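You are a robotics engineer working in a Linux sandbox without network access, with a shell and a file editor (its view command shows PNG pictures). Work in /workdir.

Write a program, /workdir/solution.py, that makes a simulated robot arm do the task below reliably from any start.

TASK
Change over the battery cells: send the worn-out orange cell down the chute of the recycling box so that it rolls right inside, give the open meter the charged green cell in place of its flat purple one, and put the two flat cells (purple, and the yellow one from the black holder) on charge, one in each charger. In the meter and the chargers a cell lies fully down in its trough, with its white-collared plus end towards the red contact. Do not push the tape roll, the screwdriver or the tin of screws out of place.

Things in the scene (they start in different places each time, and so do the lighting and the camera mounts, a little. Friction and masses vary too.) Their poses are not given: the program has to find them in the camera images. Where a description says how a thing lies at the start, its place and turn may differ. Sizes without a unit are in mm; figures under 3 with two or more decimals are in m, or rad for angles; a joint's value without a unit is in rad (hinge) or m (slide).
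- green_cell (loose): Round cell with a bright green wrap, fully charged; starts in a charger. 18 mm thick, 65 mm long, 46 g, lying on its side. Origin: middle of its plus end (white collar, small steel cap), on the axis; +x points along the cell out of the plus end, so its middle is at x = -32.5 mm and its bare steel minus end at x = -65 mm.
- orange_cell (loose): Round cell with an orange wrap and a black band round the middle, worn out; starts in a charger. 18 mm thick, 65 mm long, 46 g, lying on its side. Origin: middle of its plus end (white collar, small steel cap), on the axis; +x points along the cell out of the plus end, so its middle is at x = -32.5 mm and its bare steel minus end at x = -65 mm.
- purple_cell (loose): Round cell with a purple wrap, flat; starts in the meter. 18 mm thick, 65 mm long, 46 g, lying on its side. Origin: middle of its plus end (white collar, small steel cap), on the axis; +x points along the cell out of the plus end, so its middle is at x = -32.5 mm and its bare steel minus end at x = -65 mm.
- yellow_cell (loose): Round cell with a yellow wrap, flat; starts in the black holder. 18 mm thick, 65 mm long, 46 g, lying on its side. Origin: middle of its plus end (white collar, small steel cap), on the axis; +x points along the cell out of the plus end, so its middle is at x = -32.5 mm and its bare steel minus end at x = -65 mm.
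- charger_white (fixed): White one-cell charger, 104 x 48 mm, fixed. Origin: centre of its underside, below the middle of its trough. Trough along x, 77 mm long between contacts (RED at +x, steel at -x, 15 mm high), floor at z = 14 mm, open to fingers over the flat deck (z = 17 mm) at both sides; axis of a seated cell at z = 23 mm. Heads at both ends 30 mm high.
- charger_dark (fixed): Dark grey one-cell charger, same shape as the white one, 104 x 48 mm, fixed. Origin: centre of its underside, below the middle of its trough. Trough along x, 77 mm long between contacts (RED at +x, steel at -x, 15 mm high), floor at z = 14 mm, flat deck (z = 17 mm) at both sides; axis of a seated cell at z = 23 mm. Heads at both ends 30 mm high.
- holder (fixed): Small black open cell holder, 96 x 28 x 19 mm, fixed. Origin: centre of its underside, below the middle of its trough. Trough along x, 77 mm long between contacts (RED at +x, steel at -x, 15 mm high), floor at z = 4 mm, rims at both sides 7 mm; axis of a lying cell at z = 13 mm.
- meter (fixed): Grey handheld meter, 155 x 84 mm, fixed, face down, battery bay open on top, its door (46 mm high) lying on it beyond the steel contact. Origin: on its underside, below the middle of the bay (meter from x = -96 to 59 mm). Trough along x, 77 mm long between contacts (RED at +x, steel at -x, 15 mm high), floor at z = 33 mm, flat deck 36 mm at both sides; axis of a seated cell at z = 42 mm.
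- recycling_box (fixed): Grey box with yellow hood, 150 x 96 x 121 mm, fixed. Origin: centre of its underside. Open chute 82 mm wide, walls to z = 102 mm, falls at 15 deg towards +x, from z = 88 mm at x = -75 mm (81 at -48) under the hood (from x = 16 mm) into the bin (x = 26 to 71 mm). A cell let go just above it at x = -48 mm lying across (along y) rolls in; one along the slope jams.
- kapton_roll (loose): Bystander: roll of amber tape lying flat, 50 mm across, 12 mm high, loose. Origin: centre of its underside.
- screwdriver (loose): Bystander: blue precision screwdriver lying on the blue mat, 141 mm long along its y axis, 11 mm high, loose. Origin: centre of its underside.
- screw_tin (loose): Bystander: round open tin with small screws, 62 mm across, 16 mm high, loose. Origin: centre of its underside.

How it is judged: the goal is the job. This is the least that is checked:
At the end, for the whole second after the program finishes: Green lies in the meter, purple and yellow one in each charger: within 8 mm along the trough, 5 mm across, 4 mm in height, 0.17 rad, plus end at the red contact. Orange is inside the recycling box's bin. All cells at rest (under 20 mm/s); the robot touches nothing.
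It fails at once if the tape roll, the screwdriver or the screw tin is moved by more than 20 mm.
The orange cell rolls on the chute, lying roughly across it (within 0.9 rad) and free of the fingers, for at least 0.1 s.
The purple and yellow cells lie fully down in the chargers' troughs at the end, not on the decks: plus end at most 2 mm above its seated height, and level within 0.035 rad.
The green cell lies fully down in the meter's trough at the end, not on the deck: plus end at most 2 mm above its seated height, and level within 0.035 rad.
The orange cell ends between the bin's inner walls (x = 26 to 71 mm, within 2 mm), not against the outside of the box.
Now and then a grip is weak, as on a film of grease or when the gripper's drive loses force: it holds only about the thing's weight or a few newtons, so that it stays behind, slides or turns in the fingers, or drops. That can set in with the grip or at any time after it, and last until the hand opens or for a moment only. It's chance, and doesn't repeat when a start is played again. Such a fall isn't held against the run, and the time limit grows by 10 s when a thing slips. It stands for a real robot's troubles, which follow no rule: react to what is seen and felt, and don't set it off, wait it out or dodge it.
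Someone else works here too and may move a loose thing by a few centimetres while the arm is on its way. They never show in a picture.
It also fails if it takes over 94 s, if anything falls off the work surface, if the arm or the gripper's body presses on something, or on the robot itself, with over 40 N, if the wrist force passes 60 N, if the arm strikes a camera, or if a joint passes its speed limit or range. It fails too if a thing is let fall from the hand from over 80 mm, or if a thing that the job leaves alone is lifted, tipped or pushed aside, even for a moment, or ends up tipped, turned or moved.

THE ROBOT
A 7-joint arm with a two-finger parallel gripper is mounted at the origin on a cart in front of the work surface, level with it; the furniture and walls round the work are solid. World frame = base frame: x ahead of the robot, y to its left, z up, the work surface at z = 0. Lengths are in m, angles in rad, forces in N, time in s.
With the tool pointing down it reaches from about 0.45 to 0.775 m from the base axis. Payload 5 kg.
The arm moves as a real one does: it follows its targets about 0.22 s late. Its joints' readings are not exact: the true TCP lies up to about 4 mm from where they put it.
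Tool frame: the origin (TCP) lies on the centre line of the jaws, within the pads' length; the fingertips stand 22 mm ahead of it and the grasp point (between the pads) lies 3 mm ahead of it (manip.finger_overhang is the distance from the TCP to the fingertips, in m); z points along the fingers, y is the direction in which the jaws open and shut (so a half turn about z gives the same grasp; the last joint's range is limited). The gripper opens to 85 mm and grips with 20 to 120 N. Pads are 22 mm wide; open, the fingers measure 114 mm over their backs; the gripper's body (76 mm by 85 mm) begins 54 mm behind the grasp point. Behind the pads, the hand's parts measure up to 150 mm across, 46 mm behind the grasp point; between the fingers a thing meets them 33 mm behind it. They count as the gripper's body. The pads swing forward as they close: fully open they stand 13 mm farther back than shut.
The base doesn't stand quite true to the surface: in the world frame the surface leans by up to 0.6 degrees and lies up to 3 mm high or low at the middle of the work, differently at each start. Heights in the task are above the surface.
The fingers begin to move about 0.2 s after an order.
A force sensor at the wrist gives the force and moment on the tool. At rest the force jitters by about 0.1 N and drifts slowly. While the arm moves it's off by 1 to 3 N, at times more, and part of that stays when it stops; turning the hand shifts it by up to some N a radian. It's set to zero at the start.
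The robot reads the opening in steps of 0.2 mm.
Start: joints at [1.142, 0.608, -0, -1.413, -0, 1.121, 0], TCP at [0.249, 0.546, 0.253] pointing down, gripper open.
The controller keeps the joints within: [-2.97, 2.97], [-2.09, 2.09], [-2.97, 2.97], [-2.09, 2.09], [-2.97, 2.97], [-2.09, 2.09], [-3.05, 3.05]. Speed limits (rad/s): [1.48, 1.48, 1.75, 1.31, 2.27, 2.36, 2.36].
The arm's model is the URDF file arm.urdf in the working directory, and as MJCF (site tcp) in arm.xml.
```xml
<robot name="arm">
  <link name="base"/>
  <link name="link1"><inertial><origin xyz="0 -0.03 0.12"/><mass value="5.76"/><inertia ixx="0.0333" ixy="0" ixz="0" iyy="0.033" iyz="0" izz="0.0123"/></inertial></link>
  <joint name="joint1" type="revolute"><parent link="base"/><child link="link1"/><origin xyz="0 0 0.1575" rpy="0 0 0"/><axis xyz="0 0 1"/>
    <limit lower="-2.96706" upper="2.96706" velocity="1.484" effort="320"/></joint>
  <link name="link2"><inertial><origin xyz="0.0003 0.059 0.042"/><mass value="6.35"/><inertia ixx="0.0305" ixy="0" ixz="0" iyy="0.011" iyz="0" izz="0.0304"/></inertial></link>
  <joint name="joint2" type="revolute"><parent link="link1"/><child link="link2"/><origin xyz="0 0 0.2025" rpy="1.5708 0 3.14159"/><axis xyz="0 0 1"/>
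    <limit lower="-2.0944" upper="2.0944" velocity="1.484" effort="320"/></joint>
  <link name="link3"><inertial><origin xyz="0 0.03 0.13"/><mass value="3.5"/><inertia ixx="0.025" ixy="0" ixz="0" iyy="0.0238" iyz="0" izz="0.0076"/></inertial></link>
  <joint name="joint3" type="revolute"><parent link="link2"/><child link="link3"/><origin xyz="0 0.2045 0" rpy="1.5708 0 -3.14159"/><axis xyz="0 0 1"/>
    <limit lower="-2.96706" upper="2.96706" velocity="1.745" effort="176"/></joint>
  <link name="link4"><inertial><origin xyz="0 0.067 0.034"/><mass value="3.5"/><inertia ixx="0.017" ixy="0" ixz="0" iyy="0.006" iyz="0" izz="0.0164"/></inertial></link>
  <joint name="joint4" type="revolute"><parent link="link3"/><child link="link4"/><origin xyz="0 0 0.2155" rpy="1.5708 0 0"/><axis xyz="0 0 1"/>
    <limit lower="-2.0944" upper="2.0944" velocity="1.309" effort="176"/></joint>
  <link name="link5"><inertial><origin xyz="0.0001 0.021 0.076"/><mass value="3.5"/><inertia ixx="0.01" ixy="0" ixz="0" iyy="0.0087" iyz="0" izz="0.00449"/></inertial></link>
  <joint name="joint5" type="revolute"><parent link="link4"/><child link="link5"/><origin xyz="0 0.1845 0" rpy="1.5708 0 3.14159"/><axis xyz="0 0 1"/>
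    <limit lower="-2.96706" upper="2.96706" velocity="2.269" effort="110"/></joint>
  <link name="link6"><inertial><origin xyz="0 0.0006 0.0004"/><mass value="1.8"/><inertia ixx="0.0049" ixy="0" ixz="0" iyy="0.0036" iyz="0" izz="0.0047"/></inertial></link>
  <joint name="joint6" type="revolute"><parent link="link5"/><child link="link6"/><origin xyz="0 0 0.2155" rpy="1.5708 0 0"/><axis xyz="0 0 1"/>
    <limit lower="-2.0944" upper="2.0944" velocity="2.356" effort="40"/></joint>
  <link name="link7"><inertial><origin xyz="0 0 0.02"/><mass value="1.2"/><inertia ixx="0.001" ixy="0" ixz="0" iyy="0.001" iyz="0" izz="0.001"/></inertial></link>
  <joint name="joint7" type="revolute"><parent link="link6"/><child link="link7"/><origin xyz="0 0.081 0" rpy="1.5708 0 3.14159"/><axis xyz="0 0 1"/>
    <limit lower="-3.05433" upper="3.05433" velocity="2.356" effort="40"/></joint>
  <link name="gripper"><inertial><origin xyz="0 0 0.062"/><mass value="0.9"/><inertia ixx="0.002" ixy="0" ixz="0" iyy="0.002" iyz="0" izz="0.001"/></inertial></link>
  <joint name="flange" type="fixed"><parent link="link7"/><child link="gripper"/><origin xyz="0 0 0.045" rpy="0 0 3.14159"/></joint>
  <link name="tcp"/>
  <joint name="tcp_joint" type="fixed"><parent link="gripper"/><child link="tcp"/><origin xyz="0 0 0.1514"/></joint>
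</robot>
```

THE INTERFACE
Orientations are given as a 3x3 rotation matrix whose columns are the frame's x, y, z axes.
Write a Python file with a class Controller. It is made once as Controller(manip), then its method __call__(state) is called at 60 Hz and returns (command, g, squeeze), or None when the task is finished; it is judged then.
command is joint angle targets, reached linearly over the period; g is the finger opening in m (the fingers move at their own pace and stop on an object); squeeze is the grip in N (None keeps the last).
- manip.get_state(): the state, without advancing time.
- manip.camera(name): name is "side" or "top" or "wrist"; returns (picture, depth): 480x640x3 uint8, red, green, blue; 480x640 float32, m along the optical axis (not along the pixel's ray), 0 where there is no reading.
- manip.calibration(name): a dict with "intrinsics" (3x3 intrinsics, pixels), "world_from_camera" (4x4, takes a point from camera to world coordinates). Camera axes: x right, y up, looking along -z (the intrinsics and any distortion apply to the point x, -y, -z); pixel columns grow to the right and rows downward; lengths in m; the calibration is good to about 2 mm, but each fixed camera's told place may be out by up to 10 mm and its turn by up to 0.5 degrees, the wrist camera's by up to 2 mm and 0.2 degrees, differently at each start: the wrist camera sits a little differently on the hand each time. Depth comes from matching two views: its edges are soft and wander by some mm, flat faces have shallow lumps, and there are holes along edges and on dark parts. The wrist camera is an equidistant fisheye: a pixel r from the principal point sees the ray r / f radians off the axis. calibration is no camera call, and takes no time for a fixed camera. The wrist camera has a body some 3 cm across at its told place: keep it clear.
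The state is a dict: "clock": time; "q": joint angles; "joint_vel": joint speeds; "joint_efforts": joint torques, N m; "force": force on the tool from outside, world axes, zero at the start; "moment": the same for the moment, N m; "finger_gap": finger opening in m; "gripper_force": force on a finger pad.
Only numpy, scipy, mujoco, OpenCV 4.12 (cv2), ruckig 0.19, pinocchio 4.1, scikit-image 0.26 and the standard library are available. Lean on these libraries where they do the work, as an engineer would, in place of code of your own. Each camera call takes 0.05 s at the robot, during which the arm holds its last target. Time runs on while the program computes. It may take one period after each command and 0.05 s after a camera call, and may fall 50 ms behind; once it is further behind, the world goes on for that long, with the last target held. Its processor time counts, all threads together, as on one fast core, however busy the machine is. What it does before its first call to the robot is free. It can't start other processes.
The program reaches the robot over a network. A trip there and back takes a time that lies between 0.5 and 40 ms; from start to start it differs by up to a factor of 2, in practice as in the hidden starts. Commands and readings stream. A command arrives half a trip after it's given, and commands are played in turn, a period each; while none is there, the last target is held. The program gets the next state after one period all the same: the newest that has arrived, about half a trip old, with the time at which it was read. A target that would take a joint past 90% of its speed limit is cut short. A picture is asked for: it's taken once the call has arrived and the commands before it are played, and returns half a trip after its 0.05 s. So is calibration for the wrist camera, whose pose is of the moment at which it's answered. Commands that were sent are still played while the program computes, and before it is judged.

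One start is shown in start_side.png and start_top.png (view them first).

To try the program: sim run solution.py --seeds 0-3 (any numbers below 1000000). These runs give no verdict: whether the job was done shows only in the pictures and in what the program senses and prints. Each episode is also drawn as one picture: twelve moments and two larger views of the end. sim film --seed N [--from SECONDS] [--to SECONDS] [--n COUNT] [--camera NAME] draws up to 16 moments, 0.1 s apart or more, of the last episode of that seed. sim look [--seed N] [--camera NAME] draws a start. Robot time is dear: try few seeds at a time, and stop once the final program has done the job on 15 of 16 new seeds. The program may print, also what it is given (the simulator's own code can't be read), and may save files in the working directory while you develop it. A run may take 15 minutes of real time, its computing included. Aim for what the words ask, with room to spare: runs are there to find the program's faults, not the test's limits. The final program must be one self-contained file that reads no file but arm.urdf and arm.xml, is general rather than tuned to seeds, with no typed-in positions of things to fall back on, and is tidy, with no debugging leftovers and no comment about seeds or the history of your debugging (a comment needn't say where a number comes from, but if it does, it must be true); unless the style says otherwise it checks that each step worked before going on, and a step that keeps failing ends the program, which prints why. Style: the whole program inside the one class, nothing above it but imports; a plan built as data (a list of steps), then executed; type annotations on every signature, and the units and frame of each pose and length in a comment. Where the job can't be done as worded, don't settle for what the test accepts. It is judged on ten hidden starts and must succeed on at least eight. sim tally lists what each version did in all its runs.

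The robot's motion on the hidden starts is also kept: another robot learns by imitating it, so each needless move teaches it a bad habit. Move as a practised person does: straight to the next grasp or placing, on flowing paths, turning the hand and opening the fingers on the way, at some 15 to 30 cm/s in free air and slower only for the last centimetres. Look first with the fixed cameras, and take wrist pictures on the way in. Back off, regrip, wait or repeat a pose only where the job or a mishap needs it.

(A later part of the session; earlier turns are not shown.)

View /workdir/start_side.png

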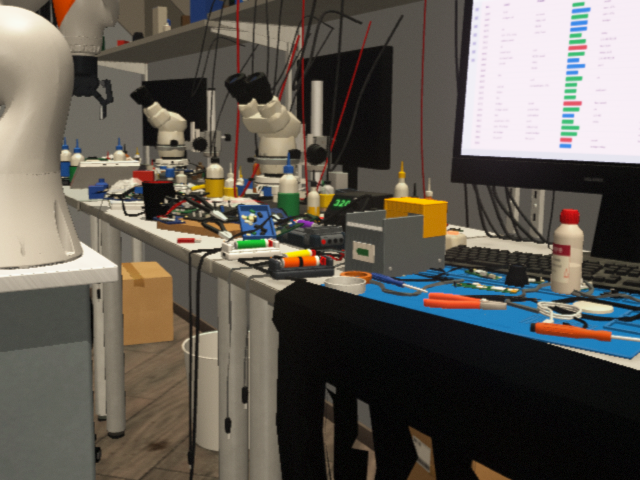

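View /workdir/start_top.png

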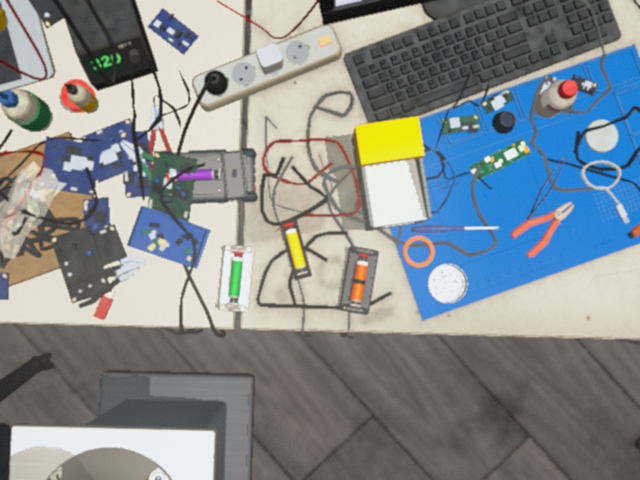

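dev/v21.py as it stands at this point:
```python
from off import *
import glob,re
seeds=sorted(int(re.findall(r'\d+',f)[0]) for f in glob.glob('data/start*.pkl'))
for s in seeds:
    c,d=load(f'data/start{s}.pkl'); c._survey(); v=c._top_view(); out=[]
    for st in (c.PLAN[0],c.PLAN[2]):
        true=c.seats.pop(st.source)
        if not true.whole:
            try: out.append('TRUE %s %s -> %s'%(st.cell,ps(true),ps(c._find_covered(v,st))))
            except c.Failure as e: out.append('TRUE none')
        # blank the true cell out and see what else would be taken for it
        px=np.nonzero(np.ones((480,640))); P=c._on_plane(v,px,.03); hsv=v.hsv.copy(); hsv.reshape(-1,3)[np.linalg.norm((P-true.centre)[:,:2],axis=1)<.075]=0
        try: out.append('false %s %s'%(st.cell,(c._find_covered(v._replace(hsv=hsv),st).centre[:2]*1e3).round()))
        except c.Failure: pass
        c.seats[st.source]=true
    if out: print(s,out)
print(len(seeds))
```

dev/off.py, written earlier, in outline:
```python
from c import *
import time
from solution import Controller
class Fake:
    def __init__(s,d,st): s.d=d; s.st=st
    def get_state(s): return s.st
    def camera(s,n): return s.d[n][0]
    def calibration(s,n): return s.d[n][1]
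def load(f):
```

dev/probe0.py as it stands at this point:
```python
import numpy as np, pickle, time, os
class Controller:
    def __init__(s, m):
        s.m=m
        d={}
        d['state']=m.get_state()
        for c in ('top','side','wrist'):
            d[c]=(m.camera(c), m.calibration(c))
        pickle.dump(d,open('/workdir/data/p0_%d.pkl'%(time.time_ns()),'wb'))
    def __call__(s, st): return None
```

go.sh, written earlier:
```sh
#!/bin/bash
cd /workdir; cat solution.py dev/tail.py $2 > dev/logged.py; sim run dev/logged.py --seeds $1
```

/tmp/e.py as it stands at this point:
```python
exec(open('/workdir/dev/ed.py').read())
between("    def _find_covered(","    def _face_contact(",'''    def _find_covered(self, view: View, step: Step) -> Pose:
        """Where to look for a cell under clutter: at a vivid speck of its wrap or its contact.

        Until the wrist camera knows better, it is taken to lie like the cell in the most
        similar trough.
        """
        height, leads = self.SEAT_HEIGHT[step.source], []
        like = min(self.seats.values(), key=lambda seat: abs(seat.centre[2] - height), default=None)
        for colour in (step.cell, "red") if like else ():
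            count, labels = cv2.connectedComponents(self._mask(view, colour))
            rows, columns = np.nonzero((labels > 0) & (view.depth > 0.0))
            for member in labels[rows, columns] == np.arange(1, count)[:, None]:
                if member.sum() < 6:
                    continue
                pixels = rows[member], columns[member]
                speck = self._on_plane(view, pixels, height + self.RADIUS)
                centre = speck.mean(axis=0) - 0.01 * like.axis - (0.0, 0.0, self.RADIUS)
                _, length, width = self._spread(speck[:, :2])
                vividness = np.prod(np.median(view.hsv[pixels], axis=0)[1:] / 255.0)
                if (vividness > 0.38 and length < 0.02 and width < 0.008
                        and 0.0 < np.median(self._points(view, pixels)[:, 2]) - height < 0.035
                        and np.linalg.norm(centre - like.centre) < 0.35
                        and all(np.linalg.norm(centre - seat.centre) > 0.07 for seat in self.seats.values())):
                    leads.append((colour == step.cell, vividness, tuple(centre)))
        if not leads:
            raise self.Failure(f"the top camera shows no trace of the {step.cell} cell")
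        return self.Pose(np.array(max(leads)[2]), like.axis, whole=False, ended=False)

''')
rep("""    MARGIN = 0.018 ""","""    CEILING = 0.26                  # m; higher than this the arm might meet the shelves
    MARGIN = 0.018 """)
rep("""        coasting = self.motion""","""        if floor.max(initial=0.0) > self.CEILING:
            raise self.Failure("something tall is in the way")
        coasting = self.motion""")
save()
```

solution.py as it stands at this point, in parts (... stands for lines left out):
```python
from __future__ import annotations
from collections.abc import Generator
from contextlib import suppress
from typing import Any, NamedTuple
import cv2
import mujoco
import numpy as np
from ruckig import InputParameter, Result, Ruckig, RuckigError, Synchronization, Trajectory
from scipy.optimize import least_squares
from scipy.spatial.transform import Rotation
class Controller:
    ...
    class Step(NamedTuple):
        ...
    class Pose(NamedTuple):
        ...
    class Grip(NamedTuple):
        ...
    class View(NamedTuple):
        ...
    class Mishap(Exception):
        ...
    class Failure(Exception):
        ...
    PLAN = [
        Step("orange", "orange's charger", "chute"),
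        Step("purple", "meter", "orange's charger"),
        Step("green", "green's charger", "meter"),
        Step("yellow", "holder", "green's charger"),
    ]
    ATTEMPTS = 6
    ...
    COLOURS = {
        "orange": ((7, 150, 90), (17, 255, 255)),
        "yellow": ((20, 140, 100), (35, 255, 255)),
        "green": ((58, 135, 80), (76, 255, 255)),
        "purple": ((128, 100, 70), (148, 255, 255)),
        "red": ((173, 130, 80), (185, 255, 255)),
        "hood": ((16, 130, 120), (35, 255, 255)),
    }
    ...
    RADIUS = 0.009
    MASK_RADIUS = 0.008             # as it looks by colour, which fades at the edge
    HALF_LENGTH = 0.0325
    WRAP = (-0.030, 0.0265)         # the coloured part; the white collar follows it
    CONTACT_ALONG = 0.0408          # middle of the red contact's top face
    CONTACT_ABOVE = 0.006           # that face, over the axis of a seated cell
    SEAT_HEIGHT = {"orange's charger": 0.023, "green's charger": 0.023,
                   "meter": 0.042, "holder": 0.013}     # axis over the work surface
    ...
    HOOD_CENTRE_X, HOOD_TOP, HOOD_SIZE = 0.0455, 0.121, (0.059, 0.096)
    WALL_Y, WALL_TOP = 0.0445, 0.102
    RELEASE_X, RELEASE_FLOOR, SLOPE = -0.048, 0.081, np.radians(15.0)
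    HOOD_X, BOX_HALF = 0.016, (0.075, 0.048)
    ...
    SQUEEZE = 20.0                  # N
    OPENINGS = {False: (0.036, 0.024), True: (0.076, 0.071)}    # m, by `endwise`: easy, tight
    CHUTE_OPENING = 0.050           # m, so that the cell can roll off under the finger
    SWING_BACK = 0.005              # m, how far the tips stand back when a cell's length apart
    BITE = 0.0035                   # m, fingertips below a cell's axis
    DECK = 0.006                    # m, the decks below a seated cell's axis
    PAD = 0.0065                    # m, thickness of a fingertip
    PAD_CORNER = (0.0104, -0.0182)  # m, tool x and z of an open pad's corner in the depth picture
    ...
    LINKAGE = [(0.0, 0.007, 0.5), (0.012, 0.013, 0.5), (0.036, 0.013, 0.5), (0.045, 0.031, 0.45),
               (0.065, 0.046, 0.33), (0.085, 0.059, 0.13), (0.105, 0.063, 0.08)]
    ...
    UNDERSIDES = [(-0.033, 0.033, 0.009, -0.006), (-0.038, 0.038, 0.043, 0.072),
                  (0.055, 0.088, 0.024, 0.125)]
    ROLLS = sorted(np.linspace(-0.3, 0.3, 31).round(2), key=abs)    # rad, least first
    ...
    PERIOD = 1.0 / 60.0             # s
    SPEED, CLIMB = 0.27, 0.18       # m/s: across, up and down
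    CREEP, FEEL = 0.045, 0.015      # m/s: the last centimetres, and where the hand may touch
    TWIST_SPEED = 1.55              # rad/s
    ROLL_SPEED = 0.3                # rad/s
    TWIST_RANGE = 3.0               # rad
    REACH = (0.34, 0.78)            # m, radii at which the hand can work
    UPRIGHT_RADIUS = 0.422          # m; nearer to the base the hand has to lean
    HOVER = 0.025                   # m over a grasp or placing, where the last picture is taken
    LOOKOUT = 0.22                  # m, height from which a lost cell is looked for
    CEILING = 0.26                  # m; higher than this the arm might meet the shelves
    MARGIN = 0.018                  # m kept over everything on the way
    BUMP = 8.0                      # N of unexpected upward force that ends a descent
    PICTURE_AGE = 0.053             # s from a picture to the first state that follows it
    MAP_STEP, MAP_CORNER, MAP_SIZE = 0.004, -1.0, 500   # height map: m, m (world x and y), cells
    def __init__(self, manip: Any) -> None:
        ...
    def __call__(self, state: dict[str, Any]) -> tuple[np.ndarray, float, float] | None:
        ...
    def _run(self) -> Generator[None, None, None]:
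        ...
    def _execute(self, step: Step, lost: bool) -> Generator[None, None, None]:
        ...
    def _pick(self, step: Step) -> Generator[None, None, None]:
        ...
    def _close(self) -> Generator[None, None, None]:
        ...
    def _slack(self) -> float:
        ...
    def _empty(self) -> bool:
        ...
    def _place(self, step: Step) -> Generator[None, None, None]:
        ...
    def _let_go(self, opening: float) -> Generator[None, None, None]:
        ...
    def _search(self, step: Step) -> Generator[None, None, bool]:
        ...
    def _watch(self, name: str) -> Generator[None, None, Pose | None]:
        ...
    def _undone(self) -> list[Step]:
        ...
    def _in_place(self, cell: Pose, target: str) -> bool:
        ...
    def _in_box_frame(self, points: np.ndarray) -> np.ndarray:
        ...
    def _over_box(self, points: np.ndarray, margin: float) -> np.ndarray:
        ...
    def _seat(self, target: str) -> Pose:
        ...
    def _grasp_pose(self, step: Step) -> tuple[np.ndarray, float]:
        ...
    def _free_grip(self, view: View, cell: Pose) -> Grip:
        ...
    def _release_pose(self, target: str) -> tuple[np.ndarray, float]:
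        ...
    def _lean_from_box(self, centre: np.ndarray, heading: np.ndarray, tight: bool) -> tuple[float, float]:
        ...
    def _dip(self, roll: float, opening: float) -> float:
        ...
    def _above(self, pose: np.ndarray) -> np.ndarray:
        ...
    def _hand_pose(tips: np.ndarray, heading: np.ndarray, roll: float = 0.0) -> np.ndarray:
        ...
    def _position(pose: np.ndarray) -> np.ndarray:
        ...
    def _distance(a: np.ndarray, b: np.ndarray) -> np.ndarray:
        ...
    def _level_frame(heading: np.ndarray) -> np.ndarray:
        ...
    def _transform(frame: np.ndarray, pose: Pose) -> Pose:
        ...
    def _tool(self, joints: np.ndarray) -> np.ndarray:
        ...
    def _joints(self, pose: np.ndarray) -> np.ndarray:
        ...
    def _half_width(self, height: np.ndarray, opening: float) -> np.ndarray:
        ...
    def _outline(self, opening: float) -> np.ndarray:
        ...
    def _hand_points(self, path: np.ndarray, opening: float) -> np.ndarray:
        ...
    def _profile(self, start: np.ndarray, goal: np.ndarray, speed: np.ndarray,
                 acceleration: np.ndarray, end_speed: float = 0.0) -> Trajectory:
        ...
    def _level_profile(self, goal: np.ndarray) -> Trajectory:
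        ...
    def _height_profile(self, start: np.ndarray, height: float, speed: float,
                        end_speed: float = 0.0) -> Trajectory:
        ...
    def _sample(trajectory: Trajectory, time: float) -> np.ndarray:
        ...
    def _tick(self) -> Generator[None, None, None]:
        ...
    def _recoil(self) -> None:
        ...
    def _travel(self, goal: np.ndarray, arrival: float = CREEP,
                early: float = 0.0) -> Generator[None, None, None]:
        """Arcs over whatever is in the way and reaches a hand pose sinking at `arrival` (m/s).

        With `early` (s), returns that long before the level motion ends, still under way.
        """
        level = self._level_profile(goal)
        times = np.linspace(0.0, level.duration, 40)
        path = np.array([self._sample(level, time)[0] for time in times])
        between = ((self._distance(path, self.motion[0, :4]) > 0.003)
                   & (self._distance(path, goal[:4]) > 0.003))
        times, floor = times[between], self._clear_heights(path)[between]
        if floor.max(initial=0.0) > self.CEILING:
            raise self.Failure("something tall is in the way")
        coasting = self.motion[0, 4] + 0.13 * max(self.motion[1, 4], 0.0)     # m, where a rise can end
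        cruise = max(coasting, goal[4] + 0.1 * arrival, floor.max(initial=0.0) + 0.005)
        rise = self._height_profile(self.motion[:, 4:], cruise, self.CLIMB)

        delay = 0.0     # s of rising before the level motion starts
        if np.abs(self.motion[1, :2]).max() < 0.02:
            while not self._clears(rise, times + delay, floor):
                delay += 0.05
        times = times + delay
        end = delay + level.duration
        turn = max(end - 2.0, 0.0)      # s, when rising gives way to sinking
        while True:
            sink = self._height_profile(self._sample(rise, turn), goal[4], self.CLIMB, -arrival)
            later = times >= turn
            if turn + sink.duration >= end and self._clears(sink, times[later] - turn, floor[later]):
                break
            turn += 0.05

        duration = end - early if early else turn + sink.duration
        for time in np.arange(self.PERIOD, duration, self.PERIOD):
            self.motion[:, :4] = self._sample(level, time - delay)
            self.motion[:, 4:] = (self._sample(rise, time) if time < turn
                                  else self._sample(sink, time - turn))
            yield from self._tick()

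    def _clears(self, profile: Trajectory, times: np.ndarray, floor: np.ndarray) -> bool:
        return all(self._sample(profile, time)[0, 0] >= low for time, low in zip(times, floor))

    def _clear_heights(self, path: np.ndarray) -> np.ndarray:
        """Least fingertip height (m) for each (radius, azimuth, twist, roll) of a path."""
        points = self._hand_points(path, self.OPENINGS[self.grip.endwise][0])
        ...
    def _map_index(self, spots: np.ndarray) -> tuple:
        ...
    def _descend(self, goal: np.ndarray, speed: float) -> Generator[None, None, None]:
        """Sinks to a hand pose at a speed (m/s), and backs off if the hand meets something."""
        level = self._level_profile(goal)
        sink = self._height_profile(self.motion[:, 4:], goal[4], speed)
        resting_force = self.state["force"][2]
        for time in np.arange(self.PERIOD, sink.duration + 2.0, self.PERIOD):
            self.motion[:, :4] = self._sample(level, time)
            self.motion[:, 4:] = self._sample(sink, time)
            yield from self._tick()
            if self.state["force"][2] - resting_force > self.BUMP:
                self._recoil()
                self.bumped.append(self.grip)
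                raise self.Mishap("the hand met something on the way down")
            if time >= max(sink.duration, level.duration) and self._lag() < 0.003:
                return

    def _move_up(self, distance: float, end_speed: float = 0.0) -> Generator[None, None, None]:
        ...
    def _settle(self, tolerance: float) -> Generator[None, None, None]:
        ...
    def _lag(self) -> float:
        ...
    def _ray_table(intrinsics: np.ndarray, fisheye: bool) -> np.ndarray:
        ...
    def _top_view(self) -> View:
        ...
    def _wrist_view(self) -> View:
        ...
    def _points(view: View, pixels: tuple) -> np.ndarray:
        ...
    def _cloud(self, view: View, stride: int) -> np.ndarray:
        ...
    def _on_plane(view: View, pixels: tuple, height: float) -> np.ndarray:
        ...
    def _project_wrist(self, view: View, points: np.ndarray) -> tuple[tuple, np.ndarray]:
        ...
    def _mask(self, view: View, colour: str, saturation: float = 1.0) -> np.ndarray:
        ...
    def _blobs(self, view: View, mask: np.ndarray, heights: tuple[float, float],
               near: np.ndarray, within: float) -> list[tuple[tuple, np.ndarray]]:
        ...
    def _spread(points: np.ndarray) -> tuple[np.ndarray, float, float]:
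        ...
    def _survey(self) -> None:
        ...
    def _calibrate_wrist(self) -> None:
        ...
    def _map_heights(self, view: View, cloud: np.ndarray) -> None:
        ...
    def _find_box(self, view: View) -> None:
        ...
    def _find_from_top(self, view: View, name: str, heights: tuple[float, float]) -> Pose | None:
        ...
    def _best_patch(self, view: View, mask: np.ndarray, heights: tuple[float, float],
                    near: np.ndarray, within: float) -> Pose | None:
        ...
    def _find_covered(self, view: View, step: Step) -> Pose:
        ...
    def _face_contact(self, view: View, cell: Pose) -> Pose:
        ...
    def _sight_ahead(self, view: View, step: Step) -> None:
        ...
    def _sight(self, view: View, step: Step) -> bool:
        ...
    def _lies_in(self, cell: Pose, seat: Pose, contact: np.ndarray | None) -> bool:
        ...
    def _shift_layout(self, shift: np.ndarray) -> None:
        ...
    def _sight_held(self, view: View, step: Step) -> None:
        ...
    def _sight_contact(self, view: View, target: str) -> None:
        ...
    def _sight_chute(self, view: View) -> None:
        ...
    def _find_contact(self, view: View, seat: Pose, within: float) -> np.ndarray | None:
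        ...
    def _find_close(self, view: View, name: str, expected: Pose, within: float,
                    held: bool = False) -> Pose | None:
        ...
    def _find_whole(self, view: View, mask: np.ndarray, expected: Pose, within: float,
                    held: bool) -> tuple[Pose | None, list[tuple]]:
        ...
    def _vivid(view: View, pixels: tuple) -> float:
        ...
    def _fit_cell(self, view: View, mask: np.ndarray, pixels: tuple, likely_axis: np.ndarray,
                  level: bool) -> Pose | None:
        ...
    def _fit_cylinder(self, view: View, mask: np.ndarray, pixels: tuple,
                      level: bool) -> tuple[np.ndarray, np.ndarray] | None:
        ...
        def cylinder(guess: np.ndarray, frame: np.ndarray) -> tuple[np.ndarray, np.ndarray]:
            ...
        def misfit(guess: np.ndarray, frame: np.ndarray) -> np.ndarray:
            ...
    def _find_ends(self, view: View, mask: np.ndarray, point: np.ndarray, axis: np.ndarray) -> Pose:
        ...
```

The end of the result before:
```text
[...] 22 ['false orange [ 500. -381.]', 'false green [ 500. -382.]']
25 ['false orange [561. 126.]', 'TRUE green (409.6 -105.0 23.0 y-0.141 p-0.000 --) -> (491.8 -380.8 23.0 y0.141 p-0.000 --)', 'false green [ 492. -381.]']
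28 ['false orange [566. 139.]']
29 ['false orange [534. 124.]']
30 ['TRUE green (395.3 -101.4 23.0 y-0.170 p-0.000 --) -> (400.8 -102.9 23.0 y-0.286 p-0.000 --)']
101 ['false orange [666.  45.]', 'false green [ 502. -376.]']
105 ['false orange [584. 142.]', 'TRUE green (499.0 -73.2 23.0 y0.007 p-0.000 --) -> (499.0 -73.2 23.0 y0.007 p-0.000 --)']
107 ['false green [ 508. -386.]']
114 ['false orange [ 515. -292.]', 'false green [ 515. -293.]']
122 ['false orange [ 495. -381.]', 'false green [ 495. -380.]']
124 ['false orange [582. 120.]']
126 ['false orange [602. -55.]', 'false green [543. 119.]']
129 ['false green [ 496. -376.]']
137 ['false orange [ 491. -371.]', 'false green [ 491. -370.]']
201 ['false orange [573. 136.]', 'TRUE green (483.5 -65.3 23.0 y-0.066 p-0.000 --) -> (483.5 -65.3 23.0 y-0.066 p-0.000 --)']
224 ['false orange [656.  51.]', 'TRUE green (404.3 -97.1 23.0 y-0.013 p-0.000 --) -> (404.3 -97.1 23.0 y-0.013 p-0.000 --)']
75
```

```bash
cd /workdir && cat > /tmp/e.py <<'E'
exec(open('/workdir/dev/ed.py').read())
rep("""                if (vividness > 0.38 and length < 0.02 and width < 0.008
                        and 0.0 < np.median(self._points(view, pixels)[:, 2]) - height < 0.035
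                        and np.linalg.norm(centre - like.centre) < 0.35
                        and all(np.linalg.norm(centre - seat.centre) > 0.07 for seat in self.seats.values())):
""","""                apart = np.linalg.norm(fixtures - centre, axis=1).min()
                if (vividness > 0.38 and length < 0.02 and width < 0.008 and 0.07 < apart < 0.21
                        and 0.0 < np.median(self._points(view, pixels)[:, 2]) - height < 0.035):
""")
rep("""        like = min(self.seats""","""        fixtures = np.array([self.box[:3, 3]] + [seat.centre for seat in self.seats.values()])
        like = min(self.seats""")
rep("""        Until the wrist camera knows better, it is taken to lie like the cell in the most
        similar trough.
""","""        Specks count only among the other fixtures. Until the wrist camera knows better, the cell
        is taken to lie like the one in the most similar trough.
""")
save()
E
python /tmp/e.py; python dev/v21.py; dev/go.sh 224
```

```text
7 ['TRUE none']
10 ['false orange [ 503. -371.]', 'false green [ 503. -374.]']
19 ['TRUE orange (436.8 -96.3 23.0 y-0.052 p-0.000 --) -> (440.7 -95.3 23.0 y-0.229 p-0.000 --)', 'false orange [ 505. -362.]', 'false green [ 504. -364.]']
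22 ['false orange [ 500. -381.]', 'false green [ 500. -382.]']
23 ['false orange [643.  58.]']
25 ['false orange [ 492. -378.]', 'TRUE green (409.6 -105.0 23.0 y-0.141 p-0.000 --) -> (491.8 -380.8 23.0 y0.141 p-0.000 --)', 'false green [ 492. -381.]']
30 ['TRUE green (395.3 -101.4 23.0 y-0.170 p-0.000 --) -> (400.8 -102.9 23.0 y-0.286 p-0.000 --)']
101 ['false orange [ 502. -380.]', 'false green [ 502. -376.]']
105 ['TRUE green (499.0 -73.2 23.0 y0.007 p-0.000 --) -> (499.0 -73.2 23.0 y0.007 p-0.000 --)']
107 ['false green [ 508. -386.]']
114 ['false orange [ 515. -292.]', 'false green [ 515. -293.]']
118 ['false orange [636.  63.]']
122 ['false orange [ 495. -381.]', 'false green [ 495. -380.]']
126 ['false orange [602. -55.]']
129 ['false green [ 496. -376.]']
137 ['false orange [ 491. -371.]', 'false green [ 491. -370.]']
201 ['TRUE green (483.5 -65.3 23.0 y-0.066 p-0.000 --) -> (483.5 -65.3 23.0 y-0.066 p-0.000 --)']
224 ['false orange [656.  51.]', 'TRUE green (404.3 -97.1 23.0 y-0.013 p-0.000 --) -> (404.3 -97.1 23.0 y-0.013 p-0.000 --)']
75
seed 224: ran (30.64 s, 0.36 s of it while the program computed)
  peaks (forces smoothed over 0.04 s; joint_speed as a share of its limit): {'wrist_N': 8.5, 'joint_speed': 0.65}
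  printed:
    4.35 #1 orange  (398.1 -373.6 22.0 y0.017 p-0.000 -E)
    4.35 #1 purple  (575.1 -110.8 39.2 y1.415 p-0.000 -E)
    4.35 #1 yellow  (379.2 -259.3 12.7 y0.176 p-0.000 -E)
    4.97 #2 orange  (397.8 -373.1 21.8 y-0.004 p-0.004 WE)
    7.86 #3 orange held (-0.1 -0.0 -2.8 y-0.004 p0.011 WE)
    7.86    chute [ 0.  -0.6 -1.1]
    9.40 #4 orange  None
    11.21 #5 purple  (577.0 -111.4 39.3 y1.409 p0.001 WE)
    14.50 #6 purple held (-0.3 0.0 -2.8 y0.005 p0.002 WE)
    14.50    seat (397.8 -373.1 21.8 y-0.004 p0.000 WE) -> (398.1 -373.0 21.8 y0.008 p0.000 WE)
    15.93 #7 purple  (398.4 -373.2 21.8 y0.002 p-0.003 WE)
    17.12 #8 green  (443.9 -98.9 20.8 y-0.107 p-0.000 -E)
    18.05 #9 green  (442.2 -96.0 22.0 y-0.107 p-0.000 --)
    20.28 #10 green held (-1.1 0.1 -2.9 y-0.005 p0.004 WE)
    21.18 #11 green held (-0.9 0.1 -2.9 y-0.004 p0.008 WE)
    21.18    seat (577.0 -111.4 39.3 y1.409 p0.000 WE) -> no contact
    22.62 #12 green  (577.0 -111.1 38.7 y1.414 p-0.008 WE)
    24.23 #13 yellow  (378.9 -259.4 12.1 y0.172 p-0.005 WE)
    27.00 #14 yellow held (-0.3 0.1 -2.8 y0.000 p0.005 WE)
    27.00    seat (441.9 -96.9 21.6 y-0.107 p0.000 -E) -> (441.5 -96.8 21.6 y-0.112 p0.000 -E)
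    28.45 #15 yellow  (445.2 -98.4 21.7 y-0.176 p-0.000 -E)
    All four cells are in place.
    /workdir/data/run_1799219824105947228
seed 224 drawn, picture: /workdir/pics/film_139_224.png
1 run
```

```bash
cd /workdir && cat > dev/v22.py <<'E'
from off import *
import glob,re
first=[];rest=[]
for s in sorted(int(re.findall(r'\d+',f)[0]) for f in glob.glob('data/start*.pkl')):
    c,d=load(f'data/start{s}.pkl'); c._survey(); fl=[]
    def go(g):
        lv=c._level_profile(g); fl.append(c._clear_heights(np.array([c._sample(lv,t)[0] for t in np.linspace(0,lv.duration,40)])).max()); c.motion[0]=g
    for st in c.PLAN:
        g=c._grasp_pose(st)[0]; go(g)
        c.held=c._transform(np.linalg.inv(c._tool(c._joints(g))),c.cells[st.cell]); go(c._release_pose(st.target)[0])
    first.append(fl[0]); rest.append(max(fl[1:]))
print(np.sort(first)[-5:],np.sort(rest)[-5:])
E
python dev/v22.py; awk 'length>110' solution.py; grep -n "_find_covered(self" -A30 solution.py; grep -n -i "seed\|debug\|TODO" solution.py; wc -l solution.py
```

```text
[0.2253 0.2253 0.2253 0.2257 0.2263] [0.1418 0.145  0.1492 0.1553 0.1557]
895:    def _find_covered(self, view: View, step: Step) -> Pose:
896-        """Where to look for a cell under clutter: at a vivid speck of its wrap or its contact.
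897-
898-        Specks count only among the other fixtures. Until the wrist camera knows better, the cell
899-        is taken to lie like the one in the most similar trough.
900-        """
901-        height, leads = self.SEAT_HEIGHT[step.source], []
902-        fixtures = np.array([self.box[:3, 3]] + [seat.centre for seat in self.seats.values()])
903-        like = min(self.seats.values(), key=lambda seat: abs(seat.centre[2] - height), default=None)
904-        for colour in (step.cell, "red") if like else ():
905-            count, labels = cv2.connectedComponents(self._mask(view, colour))
906-            rows, columns = np.nonzero((labels > 0) & (view.depth > 0.0))
907-            for member in labels[rows, columns] == np.arange(1, count)[:, None]:
908-                if member.sum() < 6:
909-                    continue
910-                pixels = rows[member], columns[member]
911-                speck = self._on_plane(view, pixels, height + self.RADIUS)
912-                centre = speck.mean(axis=0) - 0.01 * like.axis - (0.0, 0.0, self.RADIUS)
913-                _, length, width = self._spread(speck[:, :2])
914-                vividness = np.prod(np.median(view.hsv[pixels], axis=0)[1:] / 255.0)
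915-                apart = np.linalg.norm(fixtures - centre, axis=1).min()
916-                if (vividness > 0.38 and length < 0.02 and width < 0.008 and 0.07 < apart < 0.21
917-                        and 0.0 < np.median(self._points(view, pixels)[:, 2]) - height < 0.035):
918-                    leads.append((colour == step.cell, vividness, tuple(centre)))
919-        if not leads:
920-            raise self.Failure(f"the top camera shows no trace of the {step.cell} cell")
921-        return self.Pose(np.array(max(leads)[2]), like.axis, whole=False, ended=False)
922-
923-    def _face_contact(self, view: View, cell: Pose) -> Pose:
924-        """Points a seated cell's axis at the red contact or, if none shows, at what hides it."""
925-        frame = self._level_frame(cell.axis)
1197 solution.py
```

```bash
cd /workdir && sim run solution.py --seeds 300-303 | grep -v drawn
```

```text
seed 300: ran (28.0 s)
  peaks (forces smoothed over 0.04 s; joint_speed as a share of its limit): {'wrist_N': 8.39, 'joint_speed': 0.65}
  printed:
    All four cells are in place.
seed 301: ran (27.82 s)
  peaks (forces smoothed over 0.04 s; joint_speed as a share of its limit): {'wrist_N': 8.47, 'joint_speed': 0.65}
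  printed:
    All four cells are in place.
seed 302: stopped at 1.80 s: the arm or the gripper's body pressed on something with over 40 N (gripper body on microscope_2_c9) (1.8 s)
  peaks (forces smoothed over 0.04 s; joint_speed as a share of its limit): {'wrist_N': 51.78, 'joint_speed': 0.29}
seed 303: ran (27.83 s)
  peaks (forces smoothed over 0.04 s; joint_speed as a share of its limit): {'wrist_N': 8.82, 'joint_speed': 0.66}
  printed:
    All four cells are in place.
4 run
```

```bash
cd /workdir && cp $(ls -t pics/film_*_302.png | head -1) pics/keep302.png; sim run dev/probe0.py --seeds 302 >/dev/null; mv data/p0_* data/start302.pkl; cat > dev/v23.py <<'E'
from off import *
ims=[]
for s in (302,0,1,201):
    c,d=load(f'data/start{s}.pkl'); c._survey(); print(s,{k:ps(p) for k,p in c.cells.items()})
    sv=d['side']; side=c.View(cv2.cvtColor(sv[0][0],cv2.COLOR_RGB2HSV),sv[0][1],c._ray_table(sv[1]['intrinsics'],False),np.array(sv[1]['world_from_camera']),None)
    row=[cv2.resize(d['wrist'][0][0][...,::-1],(533,400))]
    g=c._grasp_pose(c.PLAN[0])[0]; lv=c._level_profile(g); path=np.array([c._sample(lv,t)[0] for t in np.linspace(0,lv.duration,40)]); print(path[0],path[-1])
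    for v in (c._wrist_view(),side):
        P=c._cloud(v,1); P=P[(P[:,2]<.6)&(P[:,0]>0)&(P[:,0]<.8)&(P[:,1]>0)&(P[:,1]<.9)]
        H=np.zeros((200,225),'f4'); np.maximum.at(H,((P[:,0]/.004).astype(int),(P[:,1]/.004).astype(int)),P[:,2].astype('f4'))
        im=cv2.resize(cv2.applyColorMap(np.clip(H[::-1,::-1]/.6*255,0,255).astype('u1'),cv2.COLORMAP_TURBO),None,fx=2,fy=2,interpolation=0)
        for p in path:
            for off,col in ((0,(255,255,255)),(.088,(255,0,255))):
                x=p[0]*np.cos(p[1])+off*np.cos(p[1]-p[2]); y=p[0]*np.sin(p[1])+off*np.sin(p[1]-p[2]); cv2.circle(im,(int((.9-y)*500),int((.8-x)*500)),2,col,-1)
        row.append(im)
    ims.append(np.hstack(row))
cv2.imwrite('pics/a.png',np.vstack(ims))
E
python dev/v23.py
```

View /workdir/pics/keep302.png

View /workdir/pics/a.png

```text
302 {'orange': '(542.1 -327.0 23.0 y0.104 p-0.000 W-)', 'purple': '(567.1 -446.5 42.0 y1.501 p0.000 W-)', 'green': '(421.4 -191.2 23.0 y0.039 p-0.000 W-)', 'yellow': '(492.1 -261.6 13.0 y0.225 p-0.000 W-)'}
[ 0.6    1.142 -0.     0.   ] [ 0.633  -0.5428 -0.6473  0.    ]
0 {'orange': '(409.4 -382.7 23.0 y-0.220 p-0.000 W-)', 'purple': '(565.3 -433.7 42.0 y1.619 p0.000 W-)', 'green': '(447.2 -289.8 23.0 y-0.152 p-0.000 W-)', 'yellow': '(395.5 -189.3 13.0 y-0.223 p-0.000 W-)'}
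[0.6   1.142 0.    0.   ] [ 0.5604 -0.7517 -0.5312  0.    ]
1 {'orange': '(369.5 -376.3 23.0 y-0.038 p-0.000 W-)', 'purple': '(546.9 -407.7 42.0 y1.551 p0.000 W-)', 'green': '(395.1 -170.3 23.0 y0.219 p-0.000 W-)', 'yellow': '(386.4 -281.0 13.0 y0.304 p-0.000 W-)'}
[ 0.6    1.142 -0.     0.   ] [ 0.5274 -0.7945 -0.756   0.    ]
201 {'orange': '(386.9 -376.1 23.0 y-0.066 p-0.000 W-)', 'purple': '(552.4 -435.9 42.0 y1.661 p0.000 W-)', 'yellow': '(413.1 -303.0 13.0 y0.085 p-0.000 W-)', 'green': '(483.5 -65.3 23.0 y-0.066 p-0.000 --)'}
[ 0.6    1.142 -0.     0.   ] [ 0.5396 -0.7711 -0.7049  0.    ]
```

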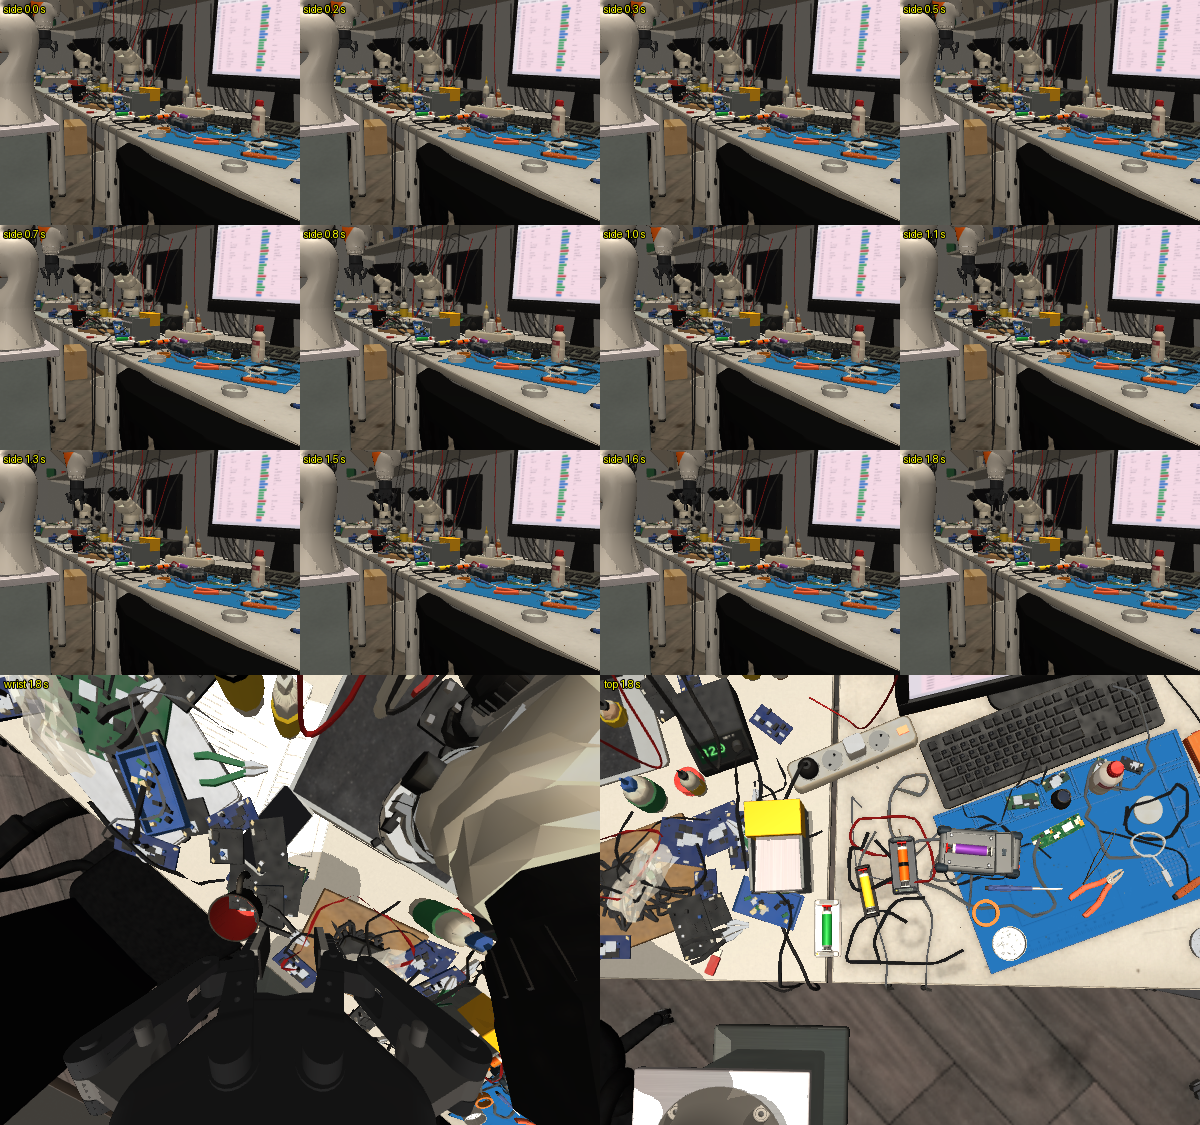

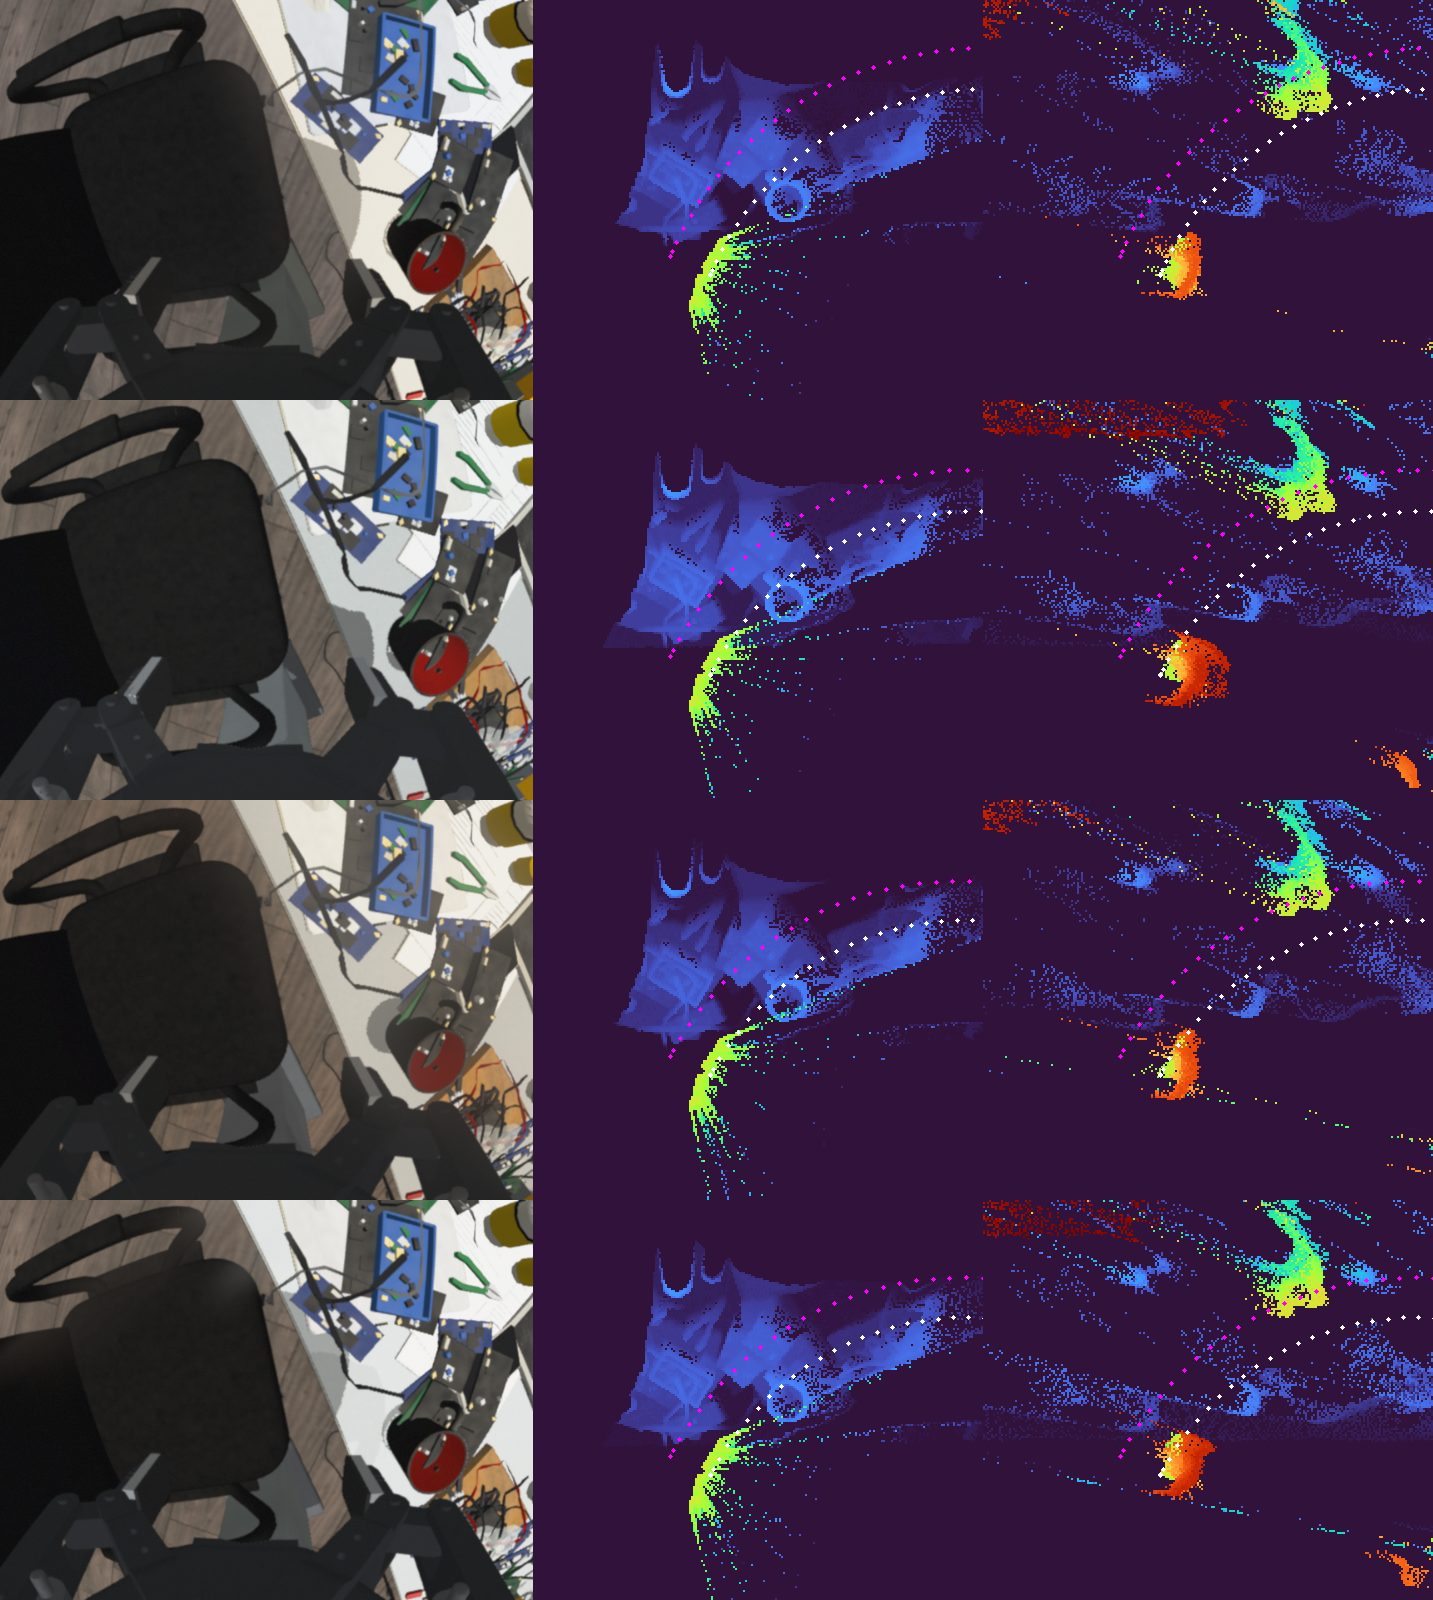

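```bash
cd /workdir && cat > /tmp/e.py <<'E'
exec(open('/workdir/dev/ed.py').read())
rep("""    HOVER = 0.025 ""","""    SWING_RADIUS = 0.45             # m; a straight path is not followed nearer to the base
    HOVER = 0.025 """)
rep("""        level = self._level_profile(goal)
        times = np.linspace(0.0, level.duration, 40)
        path = np.array([self._sample(level, time)[0] for time in times])
""","""        level = self._level_profile(goal)
        from_rest = np.abs(self.motion[1, :2]).max() < 0.02
        ends = np.array([self.motion[0] if from_rest else goal, goal])
        times = np.linspace(0.0, level.duration, 40)
        path = np.array([self._straighten(self._sample(level, time), ends)[0] for time in times])
""" if False else """        level = self._level_profile(goal)
        start, from_rest = self.motion[0].copy(), np.abs(self.motion[1, :2]).max() < 0.02

        def level_motion(time: float) -> np.ndarray:
            motion = self._sample(level, time)
            return self._straighten(motion, start, goal) if from_rest else motion

        times = np.linspace(0.0, level.duration, 40)
        path = np.array([level_motion(time)[0] for time in times])
""")
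rep("""        between = ((self._distance(path, self.motion[0, :4]) > 0.003)
                   & (self._distance(path, goal[:4]) > 0.003))
""","""        between = (self._distance(path, start[:4]) > 0.003) & (self._distance(path, goal[:4]) > 0.003)
""")
rep("""        if np.abs(self.motion[1, :2]).max() < 0.02:
            while not self._clears(rise, times + delay, floor):
                delay += 0.05
""","""        while from_rest and not self._clears(rise, times + delay, floor):
            delay += 0.05
""")
rep("self.motion[:, :4] = self._sample(level, time - delay)","self.motion[:, :4] = level_motion(time - delay)")
rep("""    def _clears(self""","""    def _straighten(self, motion: np.ndarray, start: np.ndarray, goal: np.ndarray) -> np.ndarray:
        \"\"\"Draws a moment of a swing about the base in towards the line between two hand poses.

        That is shorter, and keeps a long swing away from the furniture at the back of the bench.
        \"\"\"
        middle, (azimuth, speed, acceleration) = (start[0] + goal[0]) / 2.0, motion[:, 1]
        done, left = azimuth - start[1], goal[1] - azimuth
        room = max(middle - self.SWING_RADIUS, 0.0)
        bend = min(middle / 2.0, 4.0 * room / ((done + left) ** 2 + 1e-9))      # m/rad^2
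        motion[:, 0] -= bend * np.array([done * left, (left - done) * speed,
                                         (left - done) * acceleration - 2.0 * speed ** 2])
        return motion

    def _clears(self""")
save()
E
python /tmp/e.py; awk 'length>110' solution.py; cat > dev/v24.py <<'E'
from off import *
import glob,re
from scipy.spatial import cKDTree
res=[]
for s in sorted(int(re.findall(r'\d+',f)[0]) for f in glob.glob('data/start*.pkl')):
    c,d=load(f'data/start{s}.pkl'); c._survey()
    sv=d['side']; side=c.View(None,sv[0][1],c._ray_table(sv[1]['intrinsics'],False),np.array(sv[1]['world_from_camera']),None)
    P=c._cloud(side,1); P=P[(P[:,2]>.2)&(P[:,2]<.75)&(P[:,0]>.42)&(P[:,0]<.95)&(P[:,1]>-.7)&(P[:,1]<.7)]
    t=cKDTree(P); P=P[t.query(P,8)[0][:,-1]<.015]; t=cKDTree(P)
    log=[]; first=None
    def go(g):
        for _ in c._travel(c._above(g)): log.append(c.motion.copy())
        c.motion[:]=0; c.motion[0]=c._above(g)
    for st in c.PLAN:
        g=c._grasp_pose(st)[0]; go(g)
        if first is None: first=len(log)
        c.held=c._transform(np.linalg.inv(c._tool(c._joints(g))),c.cells[st.cell]); r=c._release_pose(st.target)[0]; c.held=None; go(r)
    L=np.array(log); M=L[:first:3,0]
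    pts=c._hand_points(M[:,:4],.036)+M[:,4,None,None]*np.array([0,0,1.]); pts=np.concatenate([pts,pts[:,-12:]+(0,0,.035)],1)
    pos=np.array([c._position(m[0]) for m in L[:first]]); q=np.array([c._joints(m[0]) for m in L[:first]])
    res.append((s,t.query(pts.reshape(-1,3))[0].min(),np.linalg.norm(np.diff(pos,axis=0),axis=1).max()*60,first/60,len(L)/60,L[first:,0,4].max(),L[:first,0,4].max(),np.abs(np.diff(L[:first,0,0])*60-(L[1:first,1,0]+L[:first-1,1,0])/2).max(),(np.abs(np.diff(q,axis=0)).max(0)*60/[1.48,1.48,1.75,1.31,2.27,2.36,2.36]).max()))
R=np.array(res); np.set_printoptions(precision=3,suppress=True,linewidth=150)
print('seed clear speed t1 ttotal zrest zfirst verr jspeed'); print(R.min(0)); print(np.median(R,0)); print(R.max(0)); print(R[np.argsort(R[:,1])[:4]]); print(R[R[:,0]==302])
E
python dev/v24.py
```

```text
seed clear speed t1 ttotal zrest zfirst verr jspeed
[ 0.     0.047  0.277  3.683 13.6    0.131  0.231  0.     0.299]
[105.5     0.069   0.288   4.408  14.858   0.131   0.231   0.      0.307]
[302.      0.086   0.349   4.783  17.3     0.16    0.231   0.      0.396]
[[103.      0.047   0.286   4.35   13.7     0.131   0.231   0.      0.302]
 [101.      0.051   0.309   4.7    14.95    0.131   0.231   0.      0.315]
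 [113.      0.054   0.279   4.05   14.05    0.131   0.231   0.      0.3  ]
 [  2.      0.054   0.312   4.683  15.767   0.131   0.231   0.      0.318]]
[[302.      0.08    0.349   4.417  15.033   0.131   0.231   0.      0.396]]
```

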